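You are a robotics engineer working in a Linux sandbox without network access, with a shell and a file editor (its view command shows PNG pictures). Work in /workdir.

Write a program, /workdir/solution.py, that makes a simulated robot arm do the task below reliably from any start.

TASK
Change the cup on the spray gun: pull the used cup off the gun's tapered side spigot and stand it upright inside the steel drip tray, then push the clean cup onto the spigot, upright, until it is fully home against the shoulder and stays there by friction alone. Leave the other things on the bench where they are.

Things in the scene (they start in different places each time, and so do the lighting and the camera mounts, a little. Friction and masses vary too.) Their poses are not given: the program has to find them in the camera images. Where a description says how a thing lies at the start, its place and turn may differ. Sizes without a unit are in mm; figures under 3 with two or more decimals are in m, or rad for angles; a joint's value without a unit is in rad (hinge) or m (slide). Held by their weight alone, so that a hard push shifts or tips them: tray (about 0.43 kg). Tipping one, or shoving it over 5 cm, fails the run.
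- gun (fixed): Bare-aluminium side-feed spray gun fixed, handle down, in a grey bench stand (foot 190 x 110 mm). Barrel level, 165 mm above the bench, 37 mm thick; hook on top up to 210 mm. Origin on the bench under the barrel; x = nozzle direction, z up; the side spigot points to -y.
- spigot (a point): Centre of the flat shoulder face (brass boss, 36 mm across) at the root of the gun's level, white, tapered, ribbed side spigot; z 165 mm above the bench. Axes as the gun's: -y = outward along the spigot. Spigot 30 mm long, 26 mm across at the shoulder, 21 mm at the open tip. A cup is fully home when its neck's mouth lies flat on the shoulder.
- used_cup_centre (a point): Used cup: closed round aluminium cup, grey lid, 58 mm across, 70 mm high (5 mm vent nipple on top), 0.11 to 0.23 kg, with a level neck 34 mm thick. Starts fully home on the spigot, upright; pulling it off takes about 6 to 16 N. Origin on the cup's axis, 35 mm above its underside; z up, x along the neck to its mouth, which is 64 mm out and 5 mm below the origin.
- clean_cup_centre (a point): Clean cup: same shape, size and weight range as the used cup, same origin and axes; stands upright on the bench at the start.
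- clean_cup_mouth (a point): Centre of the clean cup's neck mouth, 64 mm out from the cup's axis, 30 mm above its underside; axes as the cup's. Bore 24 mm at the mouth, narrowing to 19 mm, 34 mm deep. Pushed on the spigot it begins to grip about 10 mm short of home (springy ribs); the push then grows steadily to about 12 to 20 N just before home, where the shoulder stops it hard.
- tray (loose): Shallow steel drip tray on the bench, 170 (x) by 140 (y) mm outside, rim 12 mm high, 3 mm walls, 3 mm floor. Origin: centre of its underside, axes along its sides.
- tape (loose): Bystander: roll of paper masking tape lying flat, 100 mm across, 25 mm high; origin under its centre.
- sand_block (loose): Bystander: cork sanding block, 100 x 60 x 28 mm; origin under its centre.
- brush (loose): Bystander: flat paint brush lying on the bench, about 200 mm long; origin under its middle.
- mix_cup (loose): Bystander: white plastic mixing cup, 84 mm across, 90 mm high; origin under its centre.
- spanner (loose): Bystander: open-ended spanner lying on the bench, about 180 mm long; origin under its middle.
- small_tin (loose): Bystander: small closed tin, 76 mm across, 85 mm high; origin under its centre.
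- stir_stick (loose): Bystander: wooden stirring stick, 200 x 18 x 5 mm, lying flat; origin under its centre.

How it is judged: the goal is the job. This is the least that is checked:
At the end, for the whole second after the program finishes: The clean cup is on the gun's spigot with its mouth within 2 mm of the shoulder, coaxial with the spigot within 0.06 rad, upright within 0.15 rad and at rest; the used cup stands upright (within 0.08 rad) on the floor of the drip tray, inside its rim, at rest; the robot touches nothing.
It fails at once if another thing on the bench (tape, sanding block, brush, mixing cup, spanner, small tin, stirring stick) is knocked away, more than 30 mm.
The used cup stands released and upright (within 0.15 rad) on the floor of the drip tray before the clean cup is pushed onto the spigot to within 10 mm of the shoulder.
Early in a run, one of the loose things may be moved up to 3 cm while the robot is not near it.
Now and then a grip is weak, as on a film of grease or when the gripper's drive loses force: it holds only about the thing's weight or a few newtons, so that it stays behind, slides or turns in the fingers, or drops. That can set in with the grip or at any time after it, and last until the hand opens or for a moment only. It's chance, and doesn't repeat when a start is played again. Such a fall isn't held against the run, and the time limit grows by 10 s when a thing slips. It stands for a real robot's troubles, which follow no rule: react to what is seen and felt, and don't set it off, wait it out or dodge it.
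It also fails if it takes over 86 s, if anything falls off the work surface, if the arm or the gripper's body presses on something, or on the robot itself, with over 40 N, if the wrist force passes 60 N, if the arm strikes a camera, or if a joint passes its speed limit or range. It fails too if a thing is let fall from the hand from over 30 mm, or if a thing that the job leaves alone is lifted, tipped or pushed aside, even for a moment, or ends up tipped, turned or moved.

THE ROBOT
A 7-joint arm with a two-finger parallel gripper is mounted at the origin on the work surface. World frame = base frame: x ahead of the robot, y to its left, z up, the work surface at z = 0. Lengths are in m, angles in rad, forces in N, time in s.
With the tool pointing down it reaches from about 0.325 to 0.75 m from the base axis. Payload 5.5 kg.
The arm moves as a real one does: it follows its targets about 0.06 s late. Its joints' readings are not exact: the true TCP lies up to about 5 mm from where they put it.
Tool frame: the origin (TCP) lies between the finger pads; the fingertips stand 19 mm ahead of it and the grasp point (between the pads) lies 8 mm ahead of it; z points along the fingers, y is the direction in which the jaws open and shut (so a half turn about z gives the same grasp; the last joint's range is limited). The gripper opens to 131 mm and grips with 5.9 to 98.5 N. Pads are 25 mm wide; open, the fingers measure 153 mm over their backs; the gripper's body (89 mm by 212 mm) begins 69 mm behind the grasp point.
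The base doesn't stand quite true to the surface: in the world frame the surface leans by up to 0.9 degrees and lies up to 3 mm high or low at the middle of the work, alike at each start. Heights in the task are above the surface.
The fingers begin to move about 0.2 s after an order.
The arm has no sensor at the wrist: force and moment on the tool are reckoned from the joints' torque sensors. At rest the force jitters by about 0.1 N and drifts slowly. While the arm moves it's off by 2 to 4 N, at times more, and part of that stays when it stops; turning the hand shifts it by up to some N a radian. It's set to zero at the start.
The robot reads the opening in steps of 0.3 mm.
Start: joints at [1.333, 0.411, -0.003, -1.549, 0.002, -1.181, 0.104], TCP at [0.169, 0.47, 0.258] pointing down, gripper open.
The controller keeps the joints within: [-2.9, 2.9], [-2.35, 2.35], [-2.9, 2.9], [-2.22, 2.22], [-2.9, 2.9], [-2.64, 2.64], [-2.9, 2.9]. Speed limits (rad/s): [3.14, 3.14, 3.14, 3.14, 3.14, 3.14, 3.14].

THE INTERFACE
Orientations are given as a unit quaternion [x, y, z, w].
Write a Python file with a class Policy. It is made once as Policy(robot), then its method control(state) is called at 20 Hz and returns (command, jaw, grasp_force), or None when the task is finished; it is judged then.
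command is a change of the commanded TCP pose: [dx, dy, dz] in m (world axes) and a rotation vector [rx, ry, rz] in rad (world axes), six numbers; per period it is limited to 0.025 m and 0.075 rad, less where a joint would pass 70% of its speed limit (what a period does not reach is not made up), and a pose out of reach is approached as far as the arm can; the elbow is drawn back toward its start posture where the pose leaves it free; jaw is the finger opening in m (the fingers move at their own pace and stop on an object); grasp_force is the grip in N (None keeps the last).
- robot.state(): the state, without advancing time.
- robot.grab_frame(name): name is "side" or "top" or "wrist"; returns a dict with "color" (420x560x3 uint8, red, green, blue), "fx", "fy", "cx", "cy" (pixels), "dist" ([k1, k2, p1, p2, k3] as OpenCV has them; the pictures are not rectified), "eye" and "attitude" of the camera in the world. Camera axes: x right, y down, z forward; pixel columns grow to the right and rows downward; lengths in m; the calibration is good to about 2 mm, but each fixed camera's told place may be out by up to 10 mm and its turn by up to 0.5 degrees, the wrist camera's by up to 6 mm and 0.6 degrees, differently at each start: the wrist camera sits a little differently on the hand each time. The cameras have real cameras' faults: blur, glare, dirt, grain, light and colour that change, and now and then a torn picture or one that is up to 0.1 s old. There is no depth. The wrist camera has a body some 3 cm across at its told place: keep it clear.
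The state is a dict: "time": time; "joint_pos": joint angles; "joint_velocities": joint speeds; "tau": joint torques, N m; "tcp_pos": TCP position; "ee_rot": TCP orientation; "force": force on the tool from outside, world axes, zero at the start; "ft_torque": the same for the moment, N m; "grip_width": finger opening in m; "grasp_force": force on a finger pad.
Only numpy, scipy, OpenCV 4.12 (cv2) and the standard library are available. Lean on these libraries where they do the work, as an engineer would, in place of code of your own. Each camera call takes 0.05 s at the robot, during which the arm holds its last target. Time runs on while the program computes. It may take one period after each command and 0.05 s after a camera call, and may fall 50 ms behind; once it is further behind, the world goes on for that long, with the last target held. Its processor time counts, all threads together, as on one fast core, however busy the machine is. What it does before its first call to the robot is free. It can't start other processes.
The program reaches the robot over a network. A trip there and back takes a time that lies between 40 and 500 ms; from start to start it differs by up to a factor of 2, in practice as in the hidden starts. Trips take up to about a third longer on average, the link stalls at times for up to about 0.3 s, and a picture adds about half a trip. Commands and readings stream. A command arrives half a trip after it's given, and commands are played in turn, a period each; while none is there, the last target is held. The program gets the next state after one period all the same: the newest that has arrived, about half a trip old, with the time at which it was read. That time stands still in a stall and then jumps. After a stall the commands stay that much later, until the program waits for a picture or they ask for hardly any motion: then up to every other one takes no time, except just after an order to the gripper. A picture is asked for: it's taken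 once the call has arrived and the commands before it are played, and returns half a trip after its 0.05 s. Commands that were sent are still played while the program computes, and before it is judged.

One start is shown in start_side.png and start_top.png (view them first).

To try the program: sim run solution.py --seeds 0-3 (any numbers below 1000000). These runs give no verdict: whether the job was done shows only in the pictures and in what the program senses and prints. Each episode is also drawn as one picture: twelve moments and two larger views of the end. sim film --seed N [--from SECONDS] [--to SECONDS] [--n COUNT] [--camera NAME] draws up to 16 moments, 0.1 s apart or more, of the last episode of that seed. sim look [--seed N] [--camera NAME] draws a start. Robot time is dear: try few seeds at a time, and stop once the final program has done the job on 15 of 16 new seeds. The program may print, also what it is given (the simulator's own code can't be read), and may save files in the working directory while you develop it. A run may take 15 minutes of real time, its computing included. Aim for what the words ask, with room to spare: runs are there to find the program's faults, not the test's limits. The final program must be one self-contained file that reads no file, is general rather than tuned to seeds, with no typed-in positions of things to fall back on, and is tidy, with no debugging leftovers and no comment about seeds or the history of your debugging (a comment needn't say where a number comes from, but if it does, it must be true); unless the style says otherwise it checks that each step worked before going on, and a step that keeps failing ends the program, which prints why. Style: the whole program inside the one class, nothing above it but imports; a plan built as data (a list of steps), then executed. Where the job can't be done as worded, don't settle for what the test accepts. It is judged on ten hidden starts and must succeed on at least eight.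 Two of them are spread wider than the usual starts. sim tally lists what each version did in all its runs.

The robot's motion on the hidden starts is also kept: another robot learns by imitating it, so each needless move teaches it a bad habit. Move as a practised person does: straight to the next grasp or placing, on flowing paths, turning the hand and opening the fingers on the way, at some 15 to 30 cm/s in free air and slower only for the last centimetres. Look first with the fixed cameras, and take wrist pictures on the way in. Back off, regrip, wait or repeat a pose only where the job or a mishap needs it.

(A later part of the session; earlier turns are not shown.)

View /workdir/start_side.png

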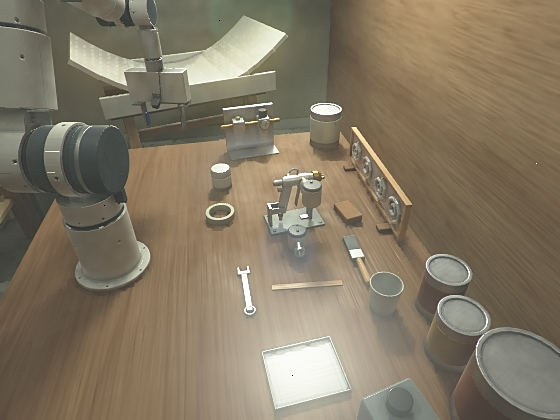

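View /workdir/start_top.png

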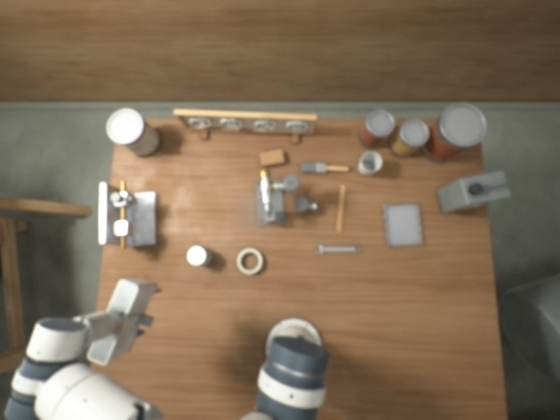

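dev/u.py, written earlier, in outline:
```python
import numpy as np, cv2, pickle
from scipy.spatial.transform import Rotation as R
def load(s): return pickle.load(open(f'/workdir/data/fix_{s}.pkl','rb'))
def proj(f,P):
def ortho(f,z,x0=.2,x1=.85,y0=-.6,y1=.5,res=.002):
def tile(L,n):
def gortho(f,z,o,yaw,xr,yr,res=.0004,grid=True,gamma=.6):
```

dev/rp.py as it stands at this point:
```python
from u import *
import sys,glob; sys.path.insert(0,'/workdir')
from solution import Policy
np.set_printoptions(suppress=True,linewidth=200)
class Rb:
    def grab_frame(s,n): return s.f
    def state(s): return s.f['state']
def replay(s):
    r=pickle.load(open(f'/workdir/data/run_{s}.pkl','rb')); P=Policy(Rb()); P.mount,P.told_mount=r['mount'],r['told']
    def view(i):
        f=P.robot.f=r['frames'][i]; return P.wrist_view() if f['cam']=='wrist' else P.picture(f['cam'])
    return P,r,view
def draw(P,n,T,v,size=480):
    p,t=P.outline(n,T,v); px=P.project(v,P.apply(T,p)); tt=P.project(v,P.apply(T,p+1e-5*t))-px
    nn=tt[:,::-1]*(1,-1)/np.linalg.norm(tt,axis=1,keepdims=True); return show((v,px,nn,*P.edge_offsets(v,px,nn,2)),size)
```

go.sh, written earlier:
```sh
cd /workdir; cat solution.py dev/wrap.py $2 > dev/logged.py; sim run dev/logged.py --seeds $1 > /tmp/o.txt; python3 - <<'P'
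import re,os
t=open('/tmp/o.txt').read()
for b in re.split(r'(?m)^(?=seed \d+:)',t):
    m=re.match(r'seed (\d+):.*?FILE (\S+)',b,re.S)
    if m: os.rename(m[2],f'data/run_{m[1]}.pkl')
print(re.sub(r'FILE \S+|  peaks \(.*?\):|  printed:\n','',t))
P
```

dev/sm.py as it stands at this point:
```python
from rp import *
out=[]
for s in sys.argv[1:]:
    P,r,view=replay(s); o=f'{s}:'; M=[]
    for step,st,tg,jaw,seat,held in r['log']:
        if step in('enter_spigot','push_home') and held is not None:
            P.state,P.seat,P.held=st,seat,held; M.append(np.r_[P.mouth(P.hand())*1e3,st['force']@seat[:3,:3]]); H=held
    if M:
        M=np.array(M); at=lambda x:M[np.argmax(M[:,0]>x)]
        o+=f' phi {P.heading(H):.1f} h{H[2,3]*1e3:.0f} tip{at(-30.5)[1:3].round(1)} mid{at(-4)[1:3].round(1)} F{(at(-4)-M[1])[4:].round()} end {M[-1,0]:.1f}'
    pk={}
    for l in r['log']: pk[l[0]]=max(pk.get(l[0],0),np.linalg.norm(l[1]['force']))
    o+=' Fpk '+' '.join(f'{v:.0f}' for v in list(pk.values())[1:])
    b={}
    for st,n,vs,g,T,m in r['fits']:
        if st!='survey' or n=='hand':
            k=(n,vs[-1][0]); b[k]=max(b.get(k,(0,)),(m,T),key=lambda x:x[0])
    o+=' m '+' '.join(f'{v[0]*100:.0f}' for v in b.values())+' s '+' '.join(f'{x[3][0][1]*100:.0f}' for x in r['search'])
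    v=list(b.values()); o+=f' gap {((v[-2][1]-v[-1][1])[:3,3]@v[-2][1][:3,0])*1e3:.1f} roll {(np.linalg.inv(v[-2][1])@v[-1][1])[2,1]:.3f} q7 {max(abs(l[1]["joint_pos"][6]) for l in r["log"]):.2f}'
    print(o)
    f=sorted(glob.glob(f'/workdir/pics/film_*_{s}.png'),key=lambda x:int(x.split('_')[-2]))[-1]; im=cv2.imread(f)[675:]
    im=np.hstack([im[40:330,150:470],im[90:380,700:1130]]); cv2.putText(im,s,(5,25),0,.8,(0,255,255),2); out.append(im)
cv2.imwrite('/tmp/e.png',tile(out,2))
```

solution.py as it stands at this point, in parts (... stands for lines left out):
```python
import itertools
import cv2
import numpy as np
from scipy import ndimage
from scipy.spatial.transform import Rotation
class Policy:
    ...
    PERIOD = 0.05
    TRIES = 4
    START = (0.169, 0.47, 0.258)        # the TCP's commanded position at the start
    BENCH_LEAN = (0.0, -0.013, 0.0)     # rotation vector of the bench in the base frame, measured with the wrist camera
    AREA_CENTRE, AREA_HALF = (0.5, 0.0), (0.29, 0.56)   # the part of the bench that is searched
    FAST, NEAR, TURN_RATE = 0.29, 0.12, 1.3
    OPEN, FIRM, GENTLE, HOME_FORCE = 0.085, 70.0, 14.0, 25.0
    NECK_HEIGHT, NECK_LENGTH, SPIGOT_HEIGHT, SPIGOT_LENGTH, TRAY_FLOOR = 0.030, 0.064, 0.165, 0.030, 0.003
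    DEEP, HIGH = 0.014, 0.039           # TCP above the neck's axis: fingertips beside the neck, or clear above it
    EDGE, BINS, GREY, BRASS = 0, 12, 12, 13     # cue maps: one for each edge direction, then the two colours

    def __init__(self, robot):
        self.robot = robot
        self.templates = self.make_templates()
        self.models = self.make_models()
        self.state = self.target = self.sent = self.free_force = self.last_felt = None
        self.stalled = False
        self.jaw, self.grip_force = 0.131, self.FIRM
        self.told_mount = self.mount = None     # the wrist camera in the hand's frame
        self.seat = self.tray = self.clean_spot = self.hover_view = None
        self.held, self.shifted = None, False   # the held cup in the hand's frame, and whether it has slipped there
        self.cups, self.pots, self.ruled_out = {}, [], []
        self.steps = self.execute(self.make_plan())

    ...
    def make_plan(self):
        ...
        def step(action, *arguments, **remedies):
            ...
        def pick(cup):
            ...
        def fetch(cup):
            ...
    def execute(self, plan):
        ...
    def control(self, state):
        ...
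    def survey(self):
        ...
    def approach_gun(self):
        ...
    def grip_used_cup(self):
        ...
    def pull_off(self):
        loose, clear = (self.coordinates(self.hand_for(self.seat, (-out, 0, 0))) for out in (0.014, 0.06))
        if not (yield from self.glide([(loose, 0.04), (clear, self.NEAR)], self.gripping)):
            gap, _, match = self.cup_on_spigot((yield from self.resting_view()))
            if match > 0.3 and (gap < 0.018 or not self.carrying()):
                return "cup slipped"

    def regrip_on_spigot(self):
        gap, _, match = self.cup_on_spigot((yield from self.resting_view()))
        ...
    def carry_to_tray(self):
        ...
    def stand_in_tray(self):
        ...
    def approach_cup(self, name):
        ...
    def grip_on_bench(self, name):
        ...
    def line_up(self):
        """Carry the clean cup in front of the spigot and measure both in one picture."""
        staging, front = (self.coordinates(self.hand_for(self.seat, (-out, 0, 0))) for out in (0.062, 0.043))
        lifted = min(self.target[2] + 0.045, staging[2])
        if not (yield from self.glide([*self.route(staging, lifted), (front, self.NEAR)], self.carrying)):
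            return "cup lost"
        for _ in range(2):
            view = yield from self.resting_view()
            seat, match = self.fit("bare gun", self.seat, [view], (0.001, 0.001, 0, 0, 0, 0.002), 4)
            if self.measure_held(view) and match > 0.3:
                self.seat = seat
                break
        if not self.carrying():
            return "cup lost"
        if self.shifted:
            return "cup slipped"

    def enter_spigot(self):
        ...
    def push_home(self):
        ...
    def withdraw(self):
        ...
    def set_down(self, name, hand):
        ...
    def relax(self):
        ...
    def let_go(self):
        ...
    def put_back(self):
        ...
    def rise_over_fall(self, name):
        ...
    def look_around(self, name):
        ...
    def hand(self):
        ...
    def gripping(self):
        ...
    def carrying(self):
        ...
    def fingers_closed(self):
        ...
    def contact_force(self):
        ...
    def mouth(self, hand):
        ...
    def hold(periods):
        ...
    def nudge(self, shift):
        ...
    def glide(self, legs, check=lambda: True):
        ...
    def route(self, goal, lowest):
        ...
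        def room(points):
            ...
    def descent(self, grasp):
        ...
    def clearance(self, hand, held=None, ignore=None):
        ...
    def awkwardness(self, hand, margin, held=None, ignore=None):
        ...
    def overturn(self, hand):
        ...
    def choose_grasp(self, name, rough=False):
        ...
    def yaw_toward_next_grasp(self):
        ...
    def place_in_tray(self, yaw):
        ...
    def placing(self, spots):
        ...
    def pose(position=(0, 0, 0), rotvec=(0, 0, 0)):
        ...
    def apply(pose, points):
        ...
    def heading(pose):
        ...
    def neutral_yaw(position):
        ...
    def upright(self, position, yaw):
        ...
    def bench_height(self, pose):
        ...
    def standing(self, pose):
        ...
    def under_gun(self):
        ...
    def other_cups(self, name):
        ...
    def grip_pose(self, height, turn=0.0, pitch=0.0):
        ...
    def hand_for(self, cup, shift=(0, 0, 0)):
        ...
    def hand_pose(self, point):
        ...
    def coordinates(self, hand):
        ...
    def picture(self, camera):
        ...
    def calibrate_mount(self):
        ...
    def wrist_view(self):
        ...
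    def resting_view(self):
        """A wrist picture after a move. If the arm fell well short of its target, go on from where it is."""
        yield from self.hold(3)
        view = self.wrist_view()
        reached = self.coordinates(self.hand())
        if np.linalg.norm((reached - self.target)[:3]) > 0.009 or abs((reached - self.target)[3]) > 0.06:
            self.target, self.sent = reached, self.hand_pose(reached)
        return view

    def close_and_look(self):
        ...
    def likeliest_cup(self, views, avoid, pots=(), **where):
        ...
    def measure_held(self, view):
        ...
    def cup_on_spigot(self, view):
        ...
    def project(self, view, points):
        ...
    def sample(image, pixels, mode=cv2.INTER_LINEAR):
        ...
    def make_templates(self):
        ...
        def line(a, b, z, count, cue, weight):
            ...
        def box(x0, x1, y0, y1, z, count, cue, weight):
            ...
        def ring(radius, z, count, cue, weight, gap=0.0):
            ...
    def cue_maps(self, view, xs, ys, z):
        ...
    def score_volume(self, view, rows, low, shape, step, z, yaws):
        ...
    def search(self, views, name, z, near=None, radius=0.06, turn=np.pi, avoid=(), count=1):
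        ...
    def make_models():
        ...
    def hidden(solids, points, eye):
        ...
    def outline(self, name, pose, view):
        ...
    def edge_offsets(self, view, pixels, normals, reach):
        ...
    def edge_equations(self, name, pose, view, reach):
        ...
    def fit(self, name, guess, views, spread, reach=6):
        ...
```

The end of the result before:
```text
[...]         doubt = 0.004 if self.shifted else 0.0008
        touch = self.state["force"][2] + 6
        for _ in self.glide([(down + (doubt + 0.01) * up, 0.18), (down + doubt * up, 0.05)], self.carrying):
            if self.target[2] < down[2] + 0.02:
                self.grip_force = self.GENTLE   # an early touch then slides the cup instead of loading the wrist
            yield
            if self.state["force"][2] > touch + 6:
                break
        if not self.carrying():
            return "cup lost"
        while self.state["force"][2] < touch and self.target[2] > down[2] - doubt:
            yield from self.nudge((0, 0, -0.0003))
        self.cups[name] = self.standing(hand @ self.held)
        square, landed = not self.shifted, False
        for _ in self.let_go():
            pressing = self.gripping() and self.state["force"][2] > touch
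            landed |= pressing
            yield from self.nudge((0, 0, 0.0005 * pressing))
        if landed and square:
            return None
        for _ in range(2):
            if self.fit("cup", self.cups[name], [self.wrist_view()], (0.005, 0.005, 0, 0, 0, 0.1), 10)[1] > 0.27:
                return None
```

```bash
cd /workdir; cat /tmp/h.py - > /tmp/ed2.py <<'E'
rep("reached = self.coordinates(self.hand())",'reached = self.coordinates(view["hand"])')
rep("> 0.009 or","> 0.012 or")
rep("DEEP, HIGH = 0.014,","DEEP, HIGH = 0.020,")
rep('''                return "cup slipped"

    def regrip''','''                return "cup slipped"
            yield from self.glide([(clear, self.NEAR)], self.carrying)

    def regrip''')
rep('''            if self.measure_held(view) and match > 0.3:
''','''            cup_seen, gun_seen = self.measure_held(view), match > 0.27
            if cup_seen and gun_seen:
''')
rep('''        if self.shifted:
            return "cup slipped"''','''        if self.shifted or (gun_seen and not cup_seen):
            return "cup slipped"''')
rep("        self.cups, self.pots, self.ruled_out = {}, [], []\n","        self.cups, self.ruled_out = {}, []      # the standing cups by name, and places where a sought cup is not\n        self.pots = []                          # the tall bystanders: mixing cup and small tin\n")
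open('solution.py','w').write(t)
E
python3 /tmp/ed2.py; md5sum solution.py; bash dev/go.sh 100-107 | grep -v drawn;  python3 dev/sm.py $(seq 100 107)
```

View /tmp/e.png

```text
054468b9f7370c0fe76f9988ce00bd70  solution.py
seed 100: ran (20.96 s, 0.38 s of it while the program computed)
 {'wrist_N': 32.6, 'joint_speed': 0.29}
     survey@0.0 approach_gun@1.0 grip_used_cup@3.6 pull_off@5.0 carry_to_tray@6.0 stand_in_tray@7.2 approach_cup@8.6 grip_on_bench@10.8 line_up@12.3 enter_spigot@14.8 push_home@15.8 withdraw@18.8
seed 101: ran (23.25 s, 0.79 s of it while the program computed)
 {'wrist_N': 26.37, 'joint_speed': 0.29}
     survey@0.0 approach_gun@1.0 grip_used_cup@4.1 pull_off@5.5 carry_to_tray@6.5 stand_in_tray@7.7 approach_cup@9.8 grip_on_bench@12.9 line_up@14.4 enter_spigot@17.7 push_home@18.6 withdraw@21.1
seed 102: ran (25.54 s, 0.72 s of it while the program computed)
 {'wrist_N': 31.44, 'joint_speed': 0.39}
     survey@0.0 approach_gun@0.9 grip_used_cup@3.4 pull_off@4.8 carry_to_tray@5.8 stand_in_tray@7.7 approach_cup@9.4 grip_on_bench@13.3 line_up@14.8 enter_spigot@19.8 push_home@20.8 withdraw@23.5
seed 103: ran (20.27 s, 0.43 s of it while the program computed)
 {'wrist_N': 25.3, 'joint_speed': 0.33}
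     survey@0.0 approach_gun@1.1 grip_used_cup@3.5 pull_off@4.9 carry_to_tray@5.9 stand_in_tray@7.0 approach_cup@8.5 grip_on_bench@10.6 line_up@12.1 enter_spigot@14.5 push_home@15.5 withdraw@17.9
seed 104: ran (21.12 s, 0.23 s of it while the program computed)
 {'wrist_N': 28.31, 'joint_speed': 0.46}
     survey@0.0 approach_gun@0.7 grip_used_cup@3.1 pull_off@4.5 carry_to_tray@5.5 stand_in_tray@7.8 approach_cup@9.6 grip_on_bench@11.8 line_up@13.2 enter_spigot@15.6 push_home@16.6 withdraw@19.0
seed 105: ran (22.6 s, 0.38 s of it while the program computed)
 {'wrist_N': 29.21, 'joint_speed': 0.43}
     survey@0.0 approach_gun@0.9 grip_used_cup@3.1 pull_off@4.5 carry_to_tray@5.6 stand_in_tray@8.2 approach_cup@9.6 grip_on_bench@11.9 line_up@13.4 enter_spigot@17.2 push_home@18.0 withdraw@20.5
seed 106: ran (20.49 s, 0.44 s of it while the program computed)
 {'wrist_N': 26.79, 'joint_speed': 0.38}
     survey@0.0 approach_gun@0.8 grip_used_cup@3.8 pull_off@5.1 carry_to_tray@6.2 stand_in_tray@8.3 approach_cup@9.8 grip_on_bench@11.7 line_up@13.1 enter_spigot@15.0 push_home@15.9 withdraw@18.4
seed 107: ran (22.12 s, 0.43 s of it while the program computed)
 {'wrist_N': 31.29, 'joint_speed': 0.27}
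     survey@0.0 approach_gun@1.1 grip_used_cup@4.2 pull_off@5.6 carry_to_tray@6.7 stand_in_tray@8.5 approach_cup@10.1 grip_on_bench@11.9 line_up@13.3 enter_spigot@16.2 push_home@17.1 withdraw@19.9
8 run

100: phi -0.0 h19 tip[ 0.2 -0.2] mid[ 0.4 -0.3] F[1. 3.] end 0.1 Fpk 7 6 6 4 10 4 5 7 3 32 3 m 95 61 54 46 69 61 46 59 55 62 s 67 86 82 74 77 79 80 gap -0.2 roll 0.019 q7 1.63
101: phi 0.0 h19 tip[ 0.1 -0.2] mid[ 0.2 -0.3] F[ 1. -3.] end -0.1 Fpk 5 4 5 5 23 5 5 6 3 27 5 m 94 59 55 49 63 50 44 60 53 58 s 70 89 83 78 77 73 85 gap 0.2 roll 0.007 q7 1.43
102: phi 0.1 h19 tip[ 0.5 -0.3] mid[ 0.5 -0.3] F[2. 3.] end 0.5 Fpk 3 4 6 7 31 5 3 6 3 29 4 m 95 63 55 42 64 52 41 62 52 58 s 71 90 83 78 77 63 83 gap 0.1 roll -0.004 q7 2.56
103: phi 0.0 h19 tip[ 0.9 -1.6] mid[ 0.5 -1. ] F[1. 6.] end -0.4 Fpk 5 4 7 5 15 5 3 5 4 27 4 m 91 59 53 51 68 61 40 58 50 58 s 54 68 84 71 75 79 80 gap -0.3 roll 0.006 q7 2.43
104: phi -0.4 h19 tip[-0.4 -0.5] mid[-0.3  0.4] F[ 1. -5.] end -0.1 Fpk 2 3 8 7 14 4 5 5 2 29 4 m 94 60 56 53 67 57 51 55 54 62 s 72 91 83 77 75 68 85 gap -0.4 roll 0.001 q7 2.60
105: phi -0.0 h19 tip[ 0.4 -0.3] mid[ 0.4 -0.3] F[2. 3.] end -0.1 Fpk 5 4 5 7 28 8 6 7 1 30 3 m 88 62 58 59 69 52 40 65 56 67 s 64 87 83 79 77 79 86 gap -0.1 roll 0.002 q7 1.57
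106: phi 0.0 h19 tip[ 2.5 -2. ] mid[ 0.3 -0.2] F[-0.  1.] end -0.3 Fpk 4 4 10 4 14 10 5 5 4 29 4 m 95 59 53 53 63 55 42 61 57 59 s 69 88 81 69 74 78 88 gap 0.1 roll 0.009 q7 2.36
107: phi 0.0 h19 tip[ 0.1 -0.1] mid[ 0.2 -0.1] F[ 0. -3.] end -0.2 Fpk 10 8 11 8 30 5 5 11 6 27 5 m 94 62 57 50 69 50 45 56 57 61 s 69 90 81 78 75 77 88 gap 0.2 roll 0.015 q7 1.52
```

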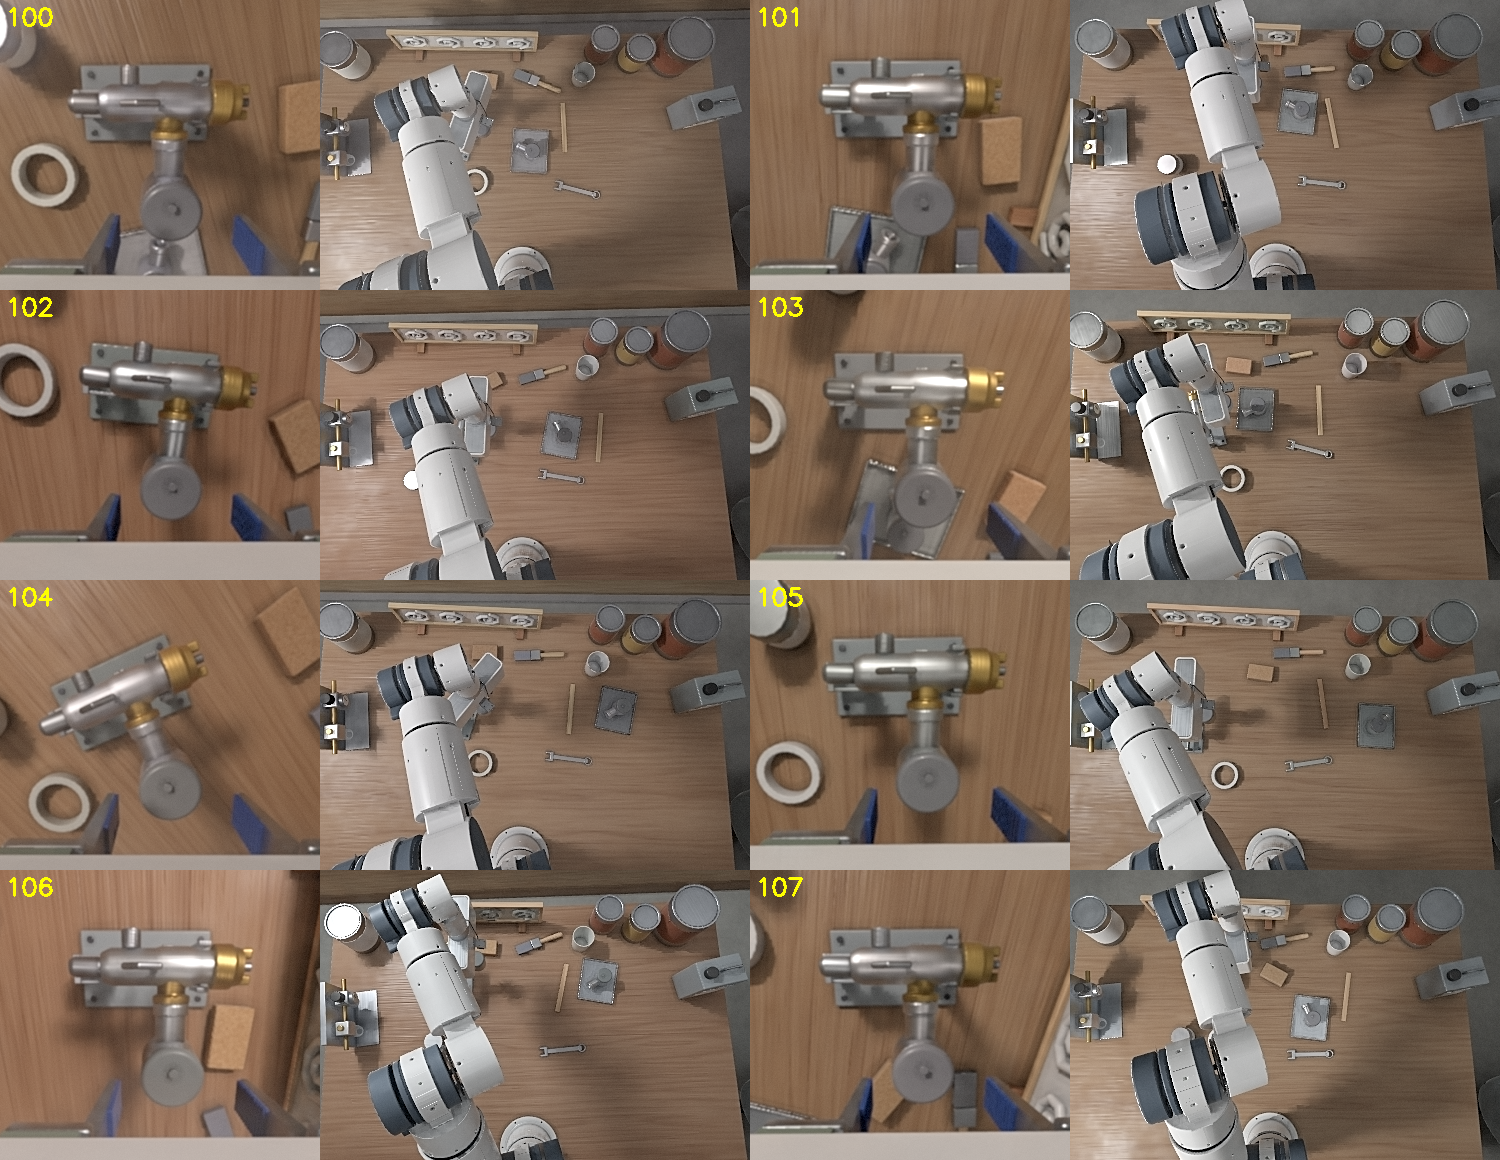

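```bash
cd /workdir; bash dev/go.sh 108-111 | grep -v drawn;  python3 dev/sm.py $(seq 108 111); sim run solution.py --seeds 112-115; md5sum solution.py; cd dev; python3 -c "
from u import *
import glob
out=[];D=[]
for s in range(100,116):
    F=cv2.imread(glob.glob(f'/workdir/pics/film_*_{s}.png')[-1]); im=F[675:]
    im=np.hstack([im[40:330,150:470],im[90:380,700:1130]]); cv2.putText(im,str(s),(5,25),0,.8,(0,255,255),2); out.append(im)
    a,b=F[60:225,80:260],F[510:675,980:1160]; d=cv2.resize(np.hstack([b,cv2.convertScaleAbs(cv2.absdiff(a,b),alpha=4)]),None,fx=1.33,fy=1.33); cv2.putText(d,str(s),(5,210),0,.6,(0,255,255),2); D.append(d)
cv2.imwrite('/tmp/e.png',tile(out[8:],2)); cv2.imwrite('/tmp/d.png',tile(D,4))"
```

View /tmp/e.png

View /tmp/d.png

```text
seed 108: ran (21.32 s, 0.38 s of it while the program computed)
 {'wrist_N': 29.13, 'joint_speed': 0.25}
     survey@0.0 approach_gun@1.0 grip_used_cup@4.0 pull_off@5.4 carry_to_tray@6.4 stand_in_tray@8.6 approach_cup@10.2 grip_on_bench@12.4 line_up@14.0 enter_spigot@15.6 push_home@16.6 withdraw@19.2
seed 109: ran (22.02 s, 0.36 s of it while the program computed)
 {'wrist_N': 28.38, 'joint_speed': 0.32}
     survey@0.0 approach_gun@0.9 grip_used_cup@3.5 pull_off@4.8 carry_to_tray@5.7 stand_in_tray@8.7 approach_cup@10.0 grip_on_bench@12.6 line_up@14.1 enter_spigot@16.5 push_home@17.3 withdraw@19.8
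seed 110: ran (20.16 s, 0.38 s of it while the program computed)
 {'wrist_N': 32.34, 'joint_speed': 0.25}
     survey@0.0 approach_gun@1.0 grip_used_cup@3.6 pull_off@5.0 carry_to_tray@6.0 stand_in_tray@7.4 approach_cup@8.8 grip_on_bench@10.3 line_up@11.7 enter_spigot@14.1 push_home@15.2 withdraw@18.1
seed 111: ran (22.09 s, 0.38 s of it while the program computed)
 {'wrist_N': 28.09, 'joint_speed': 0.35}
     survey@0.0 approach_gun@1.0 grip_used_cup@3.7 pull_off@5.1 carry_to_tray@6.2 stand_in_tray@7.3 approach_cup@8.8 grip_on_bench@11.7 line_up@13.1 enter_spigot@16.7 push_home@17.4 withdraw@20.0
4 run

108: phi 0.0 h19 tip[ 0.2 -0.3] mid[0.9 2.1] F[4. 6.] end -0.2 Fpk 4 5 7 6 26 6 6 7 10 31 4 m 96 62 55 54 72 67 46 62 48 64 s 72 89 88 75 79 76 82 gap -0.1 roll -0.000 q7 1.43
109: phi -0.0 h18 tip[ 0.4 -0.3] mid[ 0.4 -0.1] F[3. 5.] end -0.3 Fpk 5 5 8 4 32 10 4 4 5 31 4 m 88 65 59 55 72 58 42 64 58 67 s 63 87 84 75 75 76 90 gap -0.1 roll 0.005 q7 1.00
110: phi 0.0 h19 tip[ 0.1 -0.1] mid[ 0.6 -0.1] F[3. 3.] end -0.3 Fpk 4 3 6 5 16 4 4 5 4 30 3 m 90 61 53 60 70 61 46 62 54 65 s 73 80 84 62 78 69 77 gap 0.0 roll 0.019 q7 1.51
111: phi -0.0 h19 tip[-0.1 -0.3] mid[-0.1 -0.1] F[-0.  4.] end -0.2 Fpk 3 4 10 4 18 4 6 7 5 28 4 m 92 58 54 51 60 49 45 59 55 59 s 67 88 84 78 76 77 86 gap 0.1 roll -0.004 q7 1.40
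seed 112: ran (22.37 s, 0.44 s of it while the program computed)
  peaks (forces smoothed over 0.04 s; joint_speed as a share of its limit): {'wrist_N': 28.48, 'joint_speed': 0.39}
seed 113: ran (20.87 s, 0.68 s of it while the program computed)
  peaks (forces smoothed over 0.04 s; joint_speed as a share of its limit): {'wrist_N': 28.63, 'joint_speed': 0.43}
seed 114: ran (21.81 s, 0.6 s of it while the program computed)
  peaks (forces smoothed over 0.04 s; joint_speed as a share of its limit): {'wrist_N': 31.57, 'joint_speed': 0.28}
seed 115: ran (22.3 s, 0.33 s of it while the program computed)
  peaks (forces smoothed over 0.04 s; joint_speed as a share of its limit): {'wrist_N': 25.85, 'joint_speed': 0.35}
seed 112 drawn, picture: /workdir/pics/film_66_112.png
seed 113 drawn, picture: /workdir/pics/film_66_113.png
seed 114 drawn, picture: /workdir/pics/film_66_114.png
seed 115 drawn, picture: /workdir/pics/film_66_115.png
4 run
054468b9f7370c0fe76f9988ce00bd70  solution.py
```

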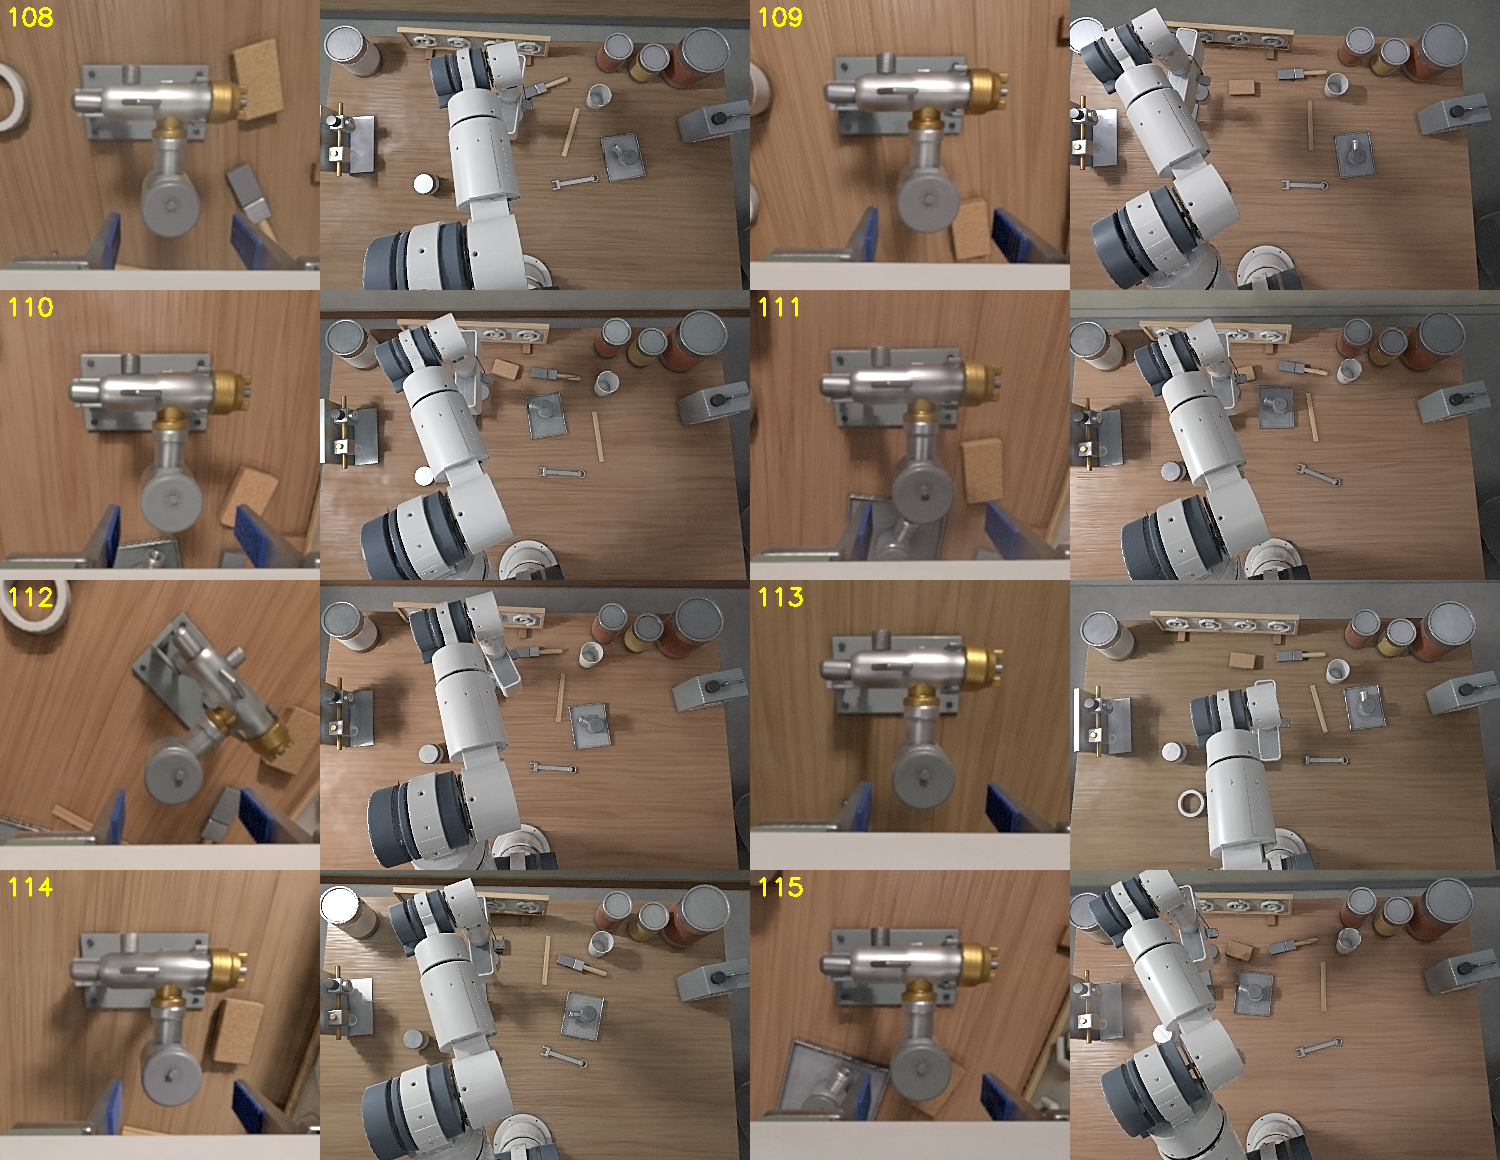

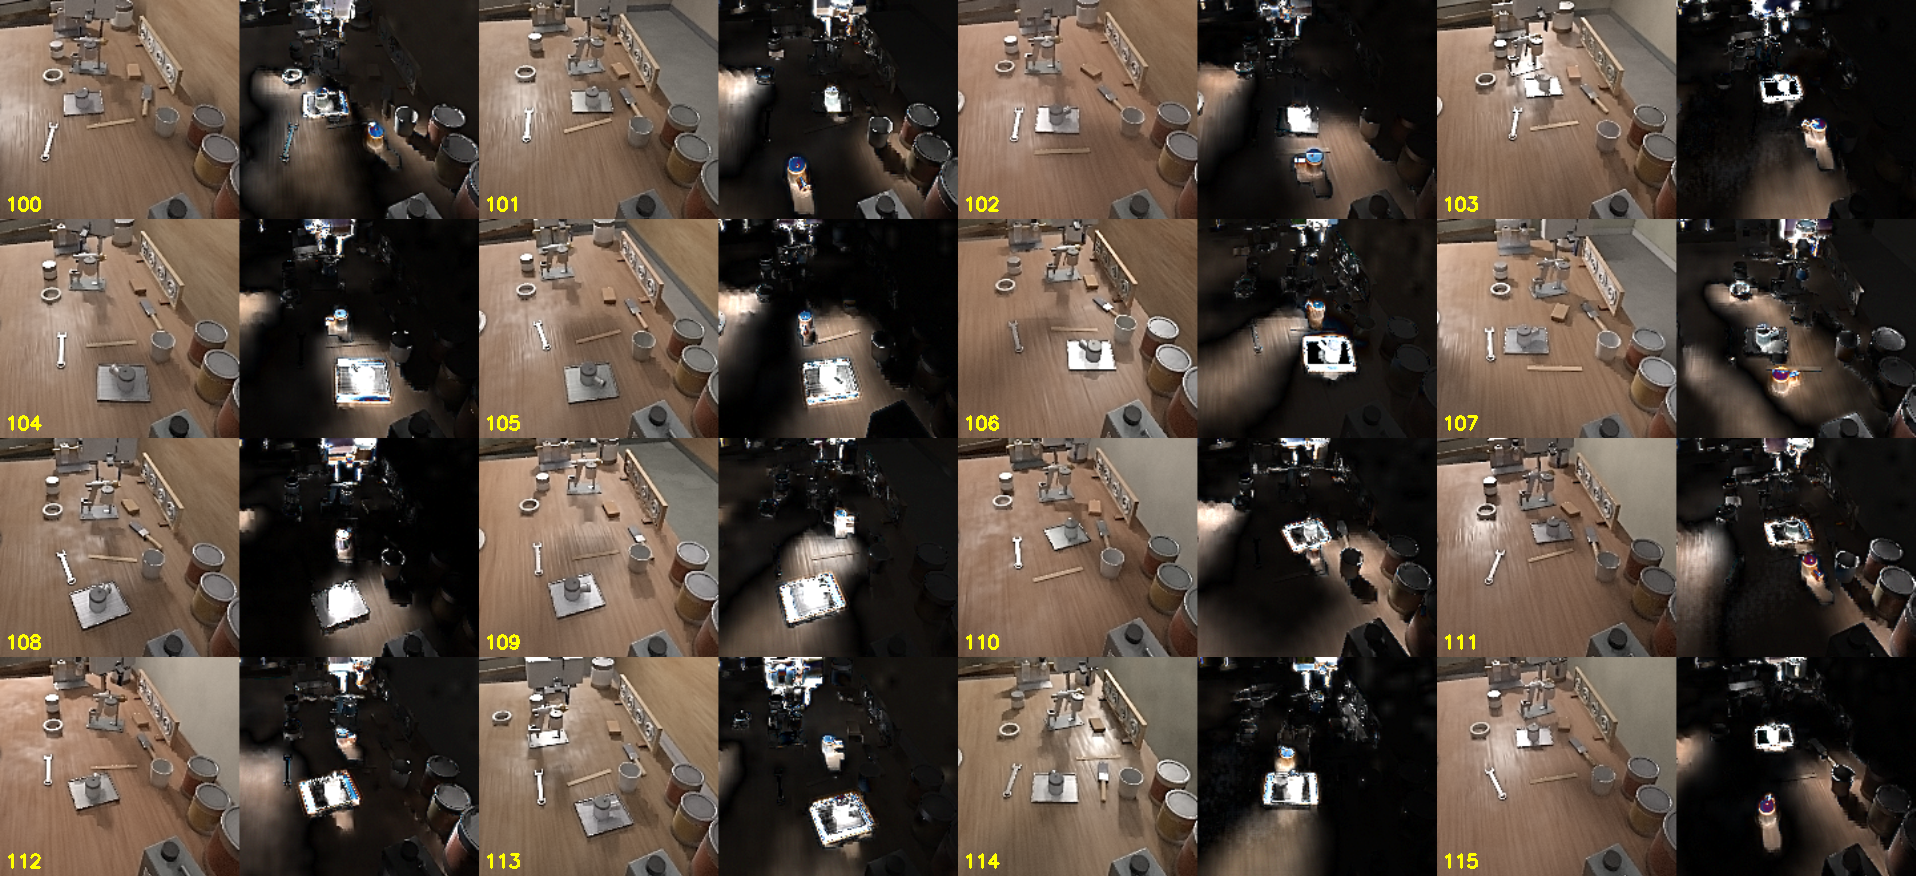

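```bash
cd /workdir/dev; python3 -c "
from rp import *
for s in range(100,112):
    r=pickle.load(open(f'../data/run_{s}.pkl','rb')); T=[x[3][0][0] for x in r['search'] if x[1]=='tray']; print(s,round(np.linalg.norm((T[-1]-T[0])[:2,3])*1e3),'minF',round(min(l[1]['grasp_force'] for l in r['log'] if l[5] is not None and l[0]!='stand_in_tray')),end=' | ')
D=[]
for s in (100,103,104,105,106,109,110,111,112,113,114,115):
    F=cv2.imread(glob.glob(f'/workdir/pics/film_*_{s}.png')[-1]); c=lambda k:F[225*(k//4)+60:225*(k//4)+225,300*(k%4)+80:300*(k%4)+260]
    d=cv2.resize(np.hstack([cv2.convertScaleAbs(cv2.absdiff(c(a),c(b)),alpha=3) for a,b in((0,4),(4,11))]),None,fx=1.3,fy=1.3); cv2.putText(d,str(s),(5,205),0,.6,(0,255,255),2); D.append(d)
cv2.imwrite('/tmp/d.png',tile(D,4))"; cd ..; echo; sim tally; grep -niE "seed|debug|pickle|open\(" solution.py
```

View /tmp/d.png

```text
100 25 minF 70 | 101 2 minF 70 | 102 7 minF 70 | 103 20 minF 70 | 104 28 minF 70 | 105 24 minF 70 | 106 18 minF 70 | 107 6 minF 70 | 108 10 minF 29 | 109 29 minF 70 | 110 26 minF 70 | 111 21 minF 70 | 
versions 1-3: 23 runs
version 4, dev/probe2.py: 1 runs, on seeds 3; peak wrist force 27 N, highest fall 0 mm, largest shift of a thing to be left alone 0 mm
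version 5, dev/logged.py: 6 runs, on seeds 1,3,8,12,17,19; peak wrist force 41 N, highest fall 0 mm, largest shift of a thing to be left alone 0 mm
version 6, dev/logged.py: 6 runs, on seeds 0-2,4,6,11; peak wrist force 33 N, highest fall 0 mm, largest shift of a thing to be left alone 0 mm
version 7, dev/logged.py: 1 runs, on seeds 10; peak wrist force 8 N, highest fall 66 mm, largest shift of a thing to be left alone 2 mm
version 8, dev/logged.py: 1 runs, on seeds 9; peak wrist force 15 N, highest fall 65 mm, largest shift of a thing to be left alone 0 mm
version 9, dev/logged.py: 1 runs, on seeds 10; peak wrist force 9 N, highest fall 62 mm, largest shift of a thing to be left alone 54 mm
version 10, dev/logged.py: 1 runs, on seeds 9; peak wrist force 37 N, highest fall 0 mm, largest shift of a thing to be left alone 0 mm
version 11, dev/logged.py: 1 runs, on seeds 9; peak wrist force 20 N, highest fall 55 mm, largest shift of a thing to be left alone 0 mm
version 12, dev/logged.py: 8 runs, on seeds 20-27; peak wrist force 33 N, highest fall 0 mm, largest shift of a thing to be left alone 0 mm
version 13, dev/logged.py: 1 runs, on seeds 9; peak wrist force 27 N, highest fall 20 mm, largest shift of a thing to be left alone 0 mm
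version 14, dev/logged.py: 12 runs, on seeds 100-111; peak wrist force 33 N, highest fall 0 mm, largest shift of a thing to be left alone 0 mm
version 15, solution.py as it stands: 4 runs, on seeds 112-115; peak wrist force 32 N, highest fall 0 mm, largest shift of a thing to be left alone 0 mm
```

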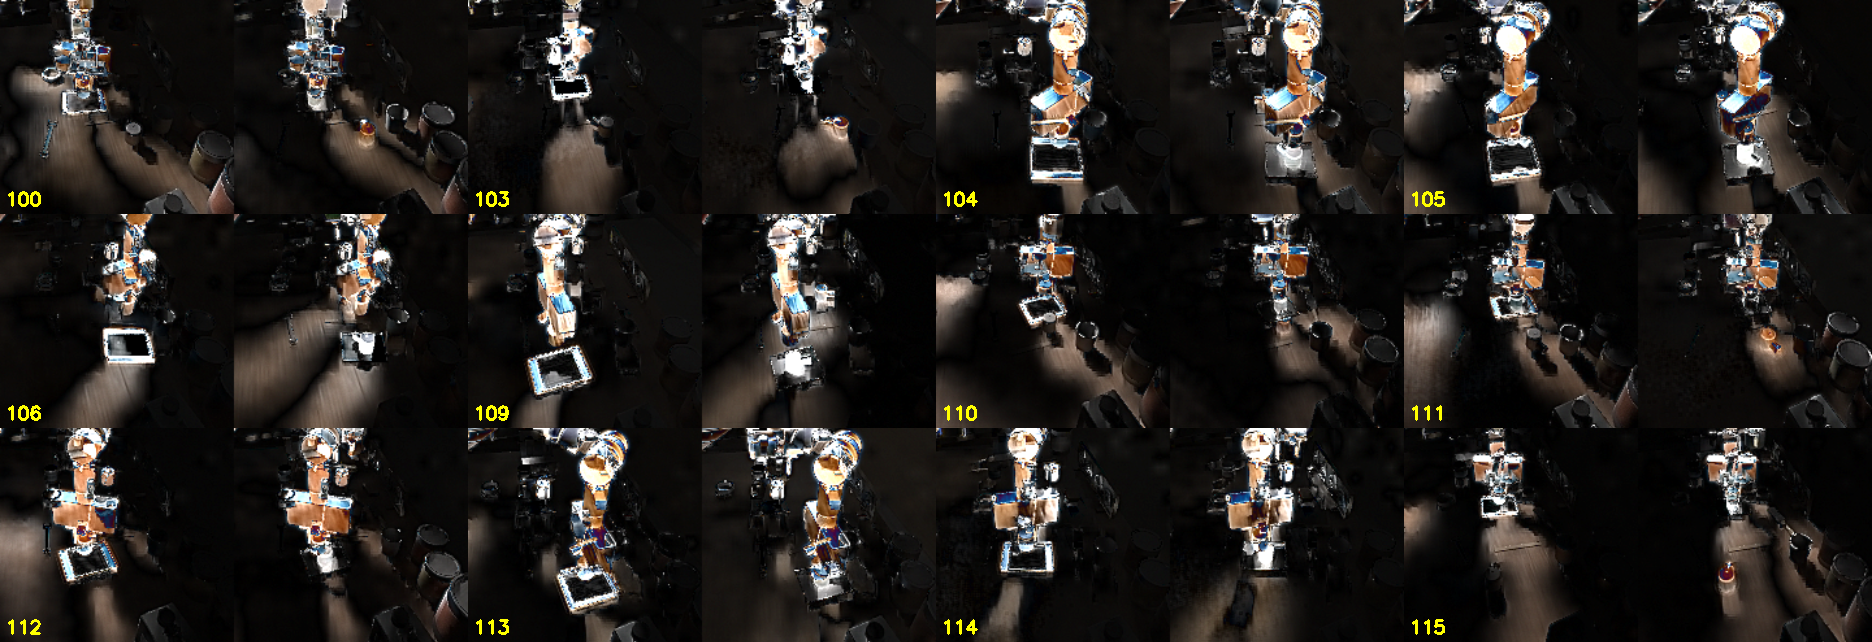

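```bash
cd /workdir; sim film --seed 10 --from 7.2 --to 10.5 --n 12 --camera side; cp pics/$(ls -t pics | head -1) /tmp/f.png; cd dev; python3 -c "
from rp import *
r=pickle.load(open('../data/run_10.pkl','rb')); print('lowest TCP',min(l[1]['tcp_pos'][2] for l in r['log']))"
```

View /tmp/f.png

```text
picture: /workdir/pics/part_1_10.png
lowest TCP 0.11694353084712639
```

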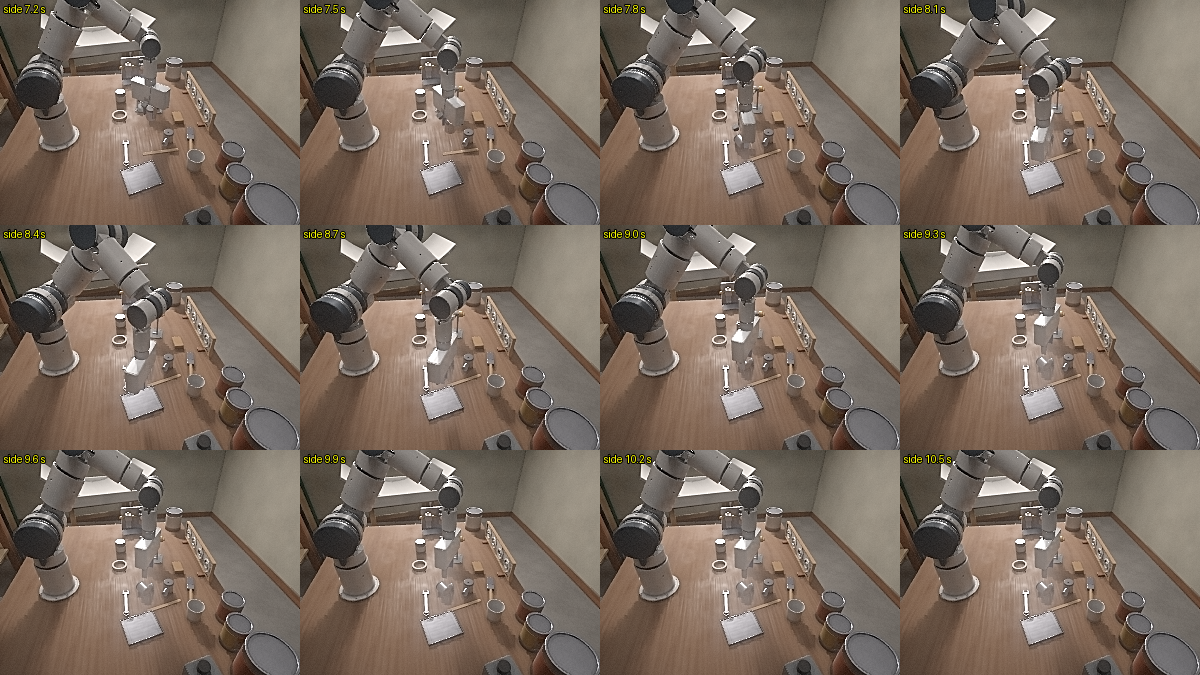

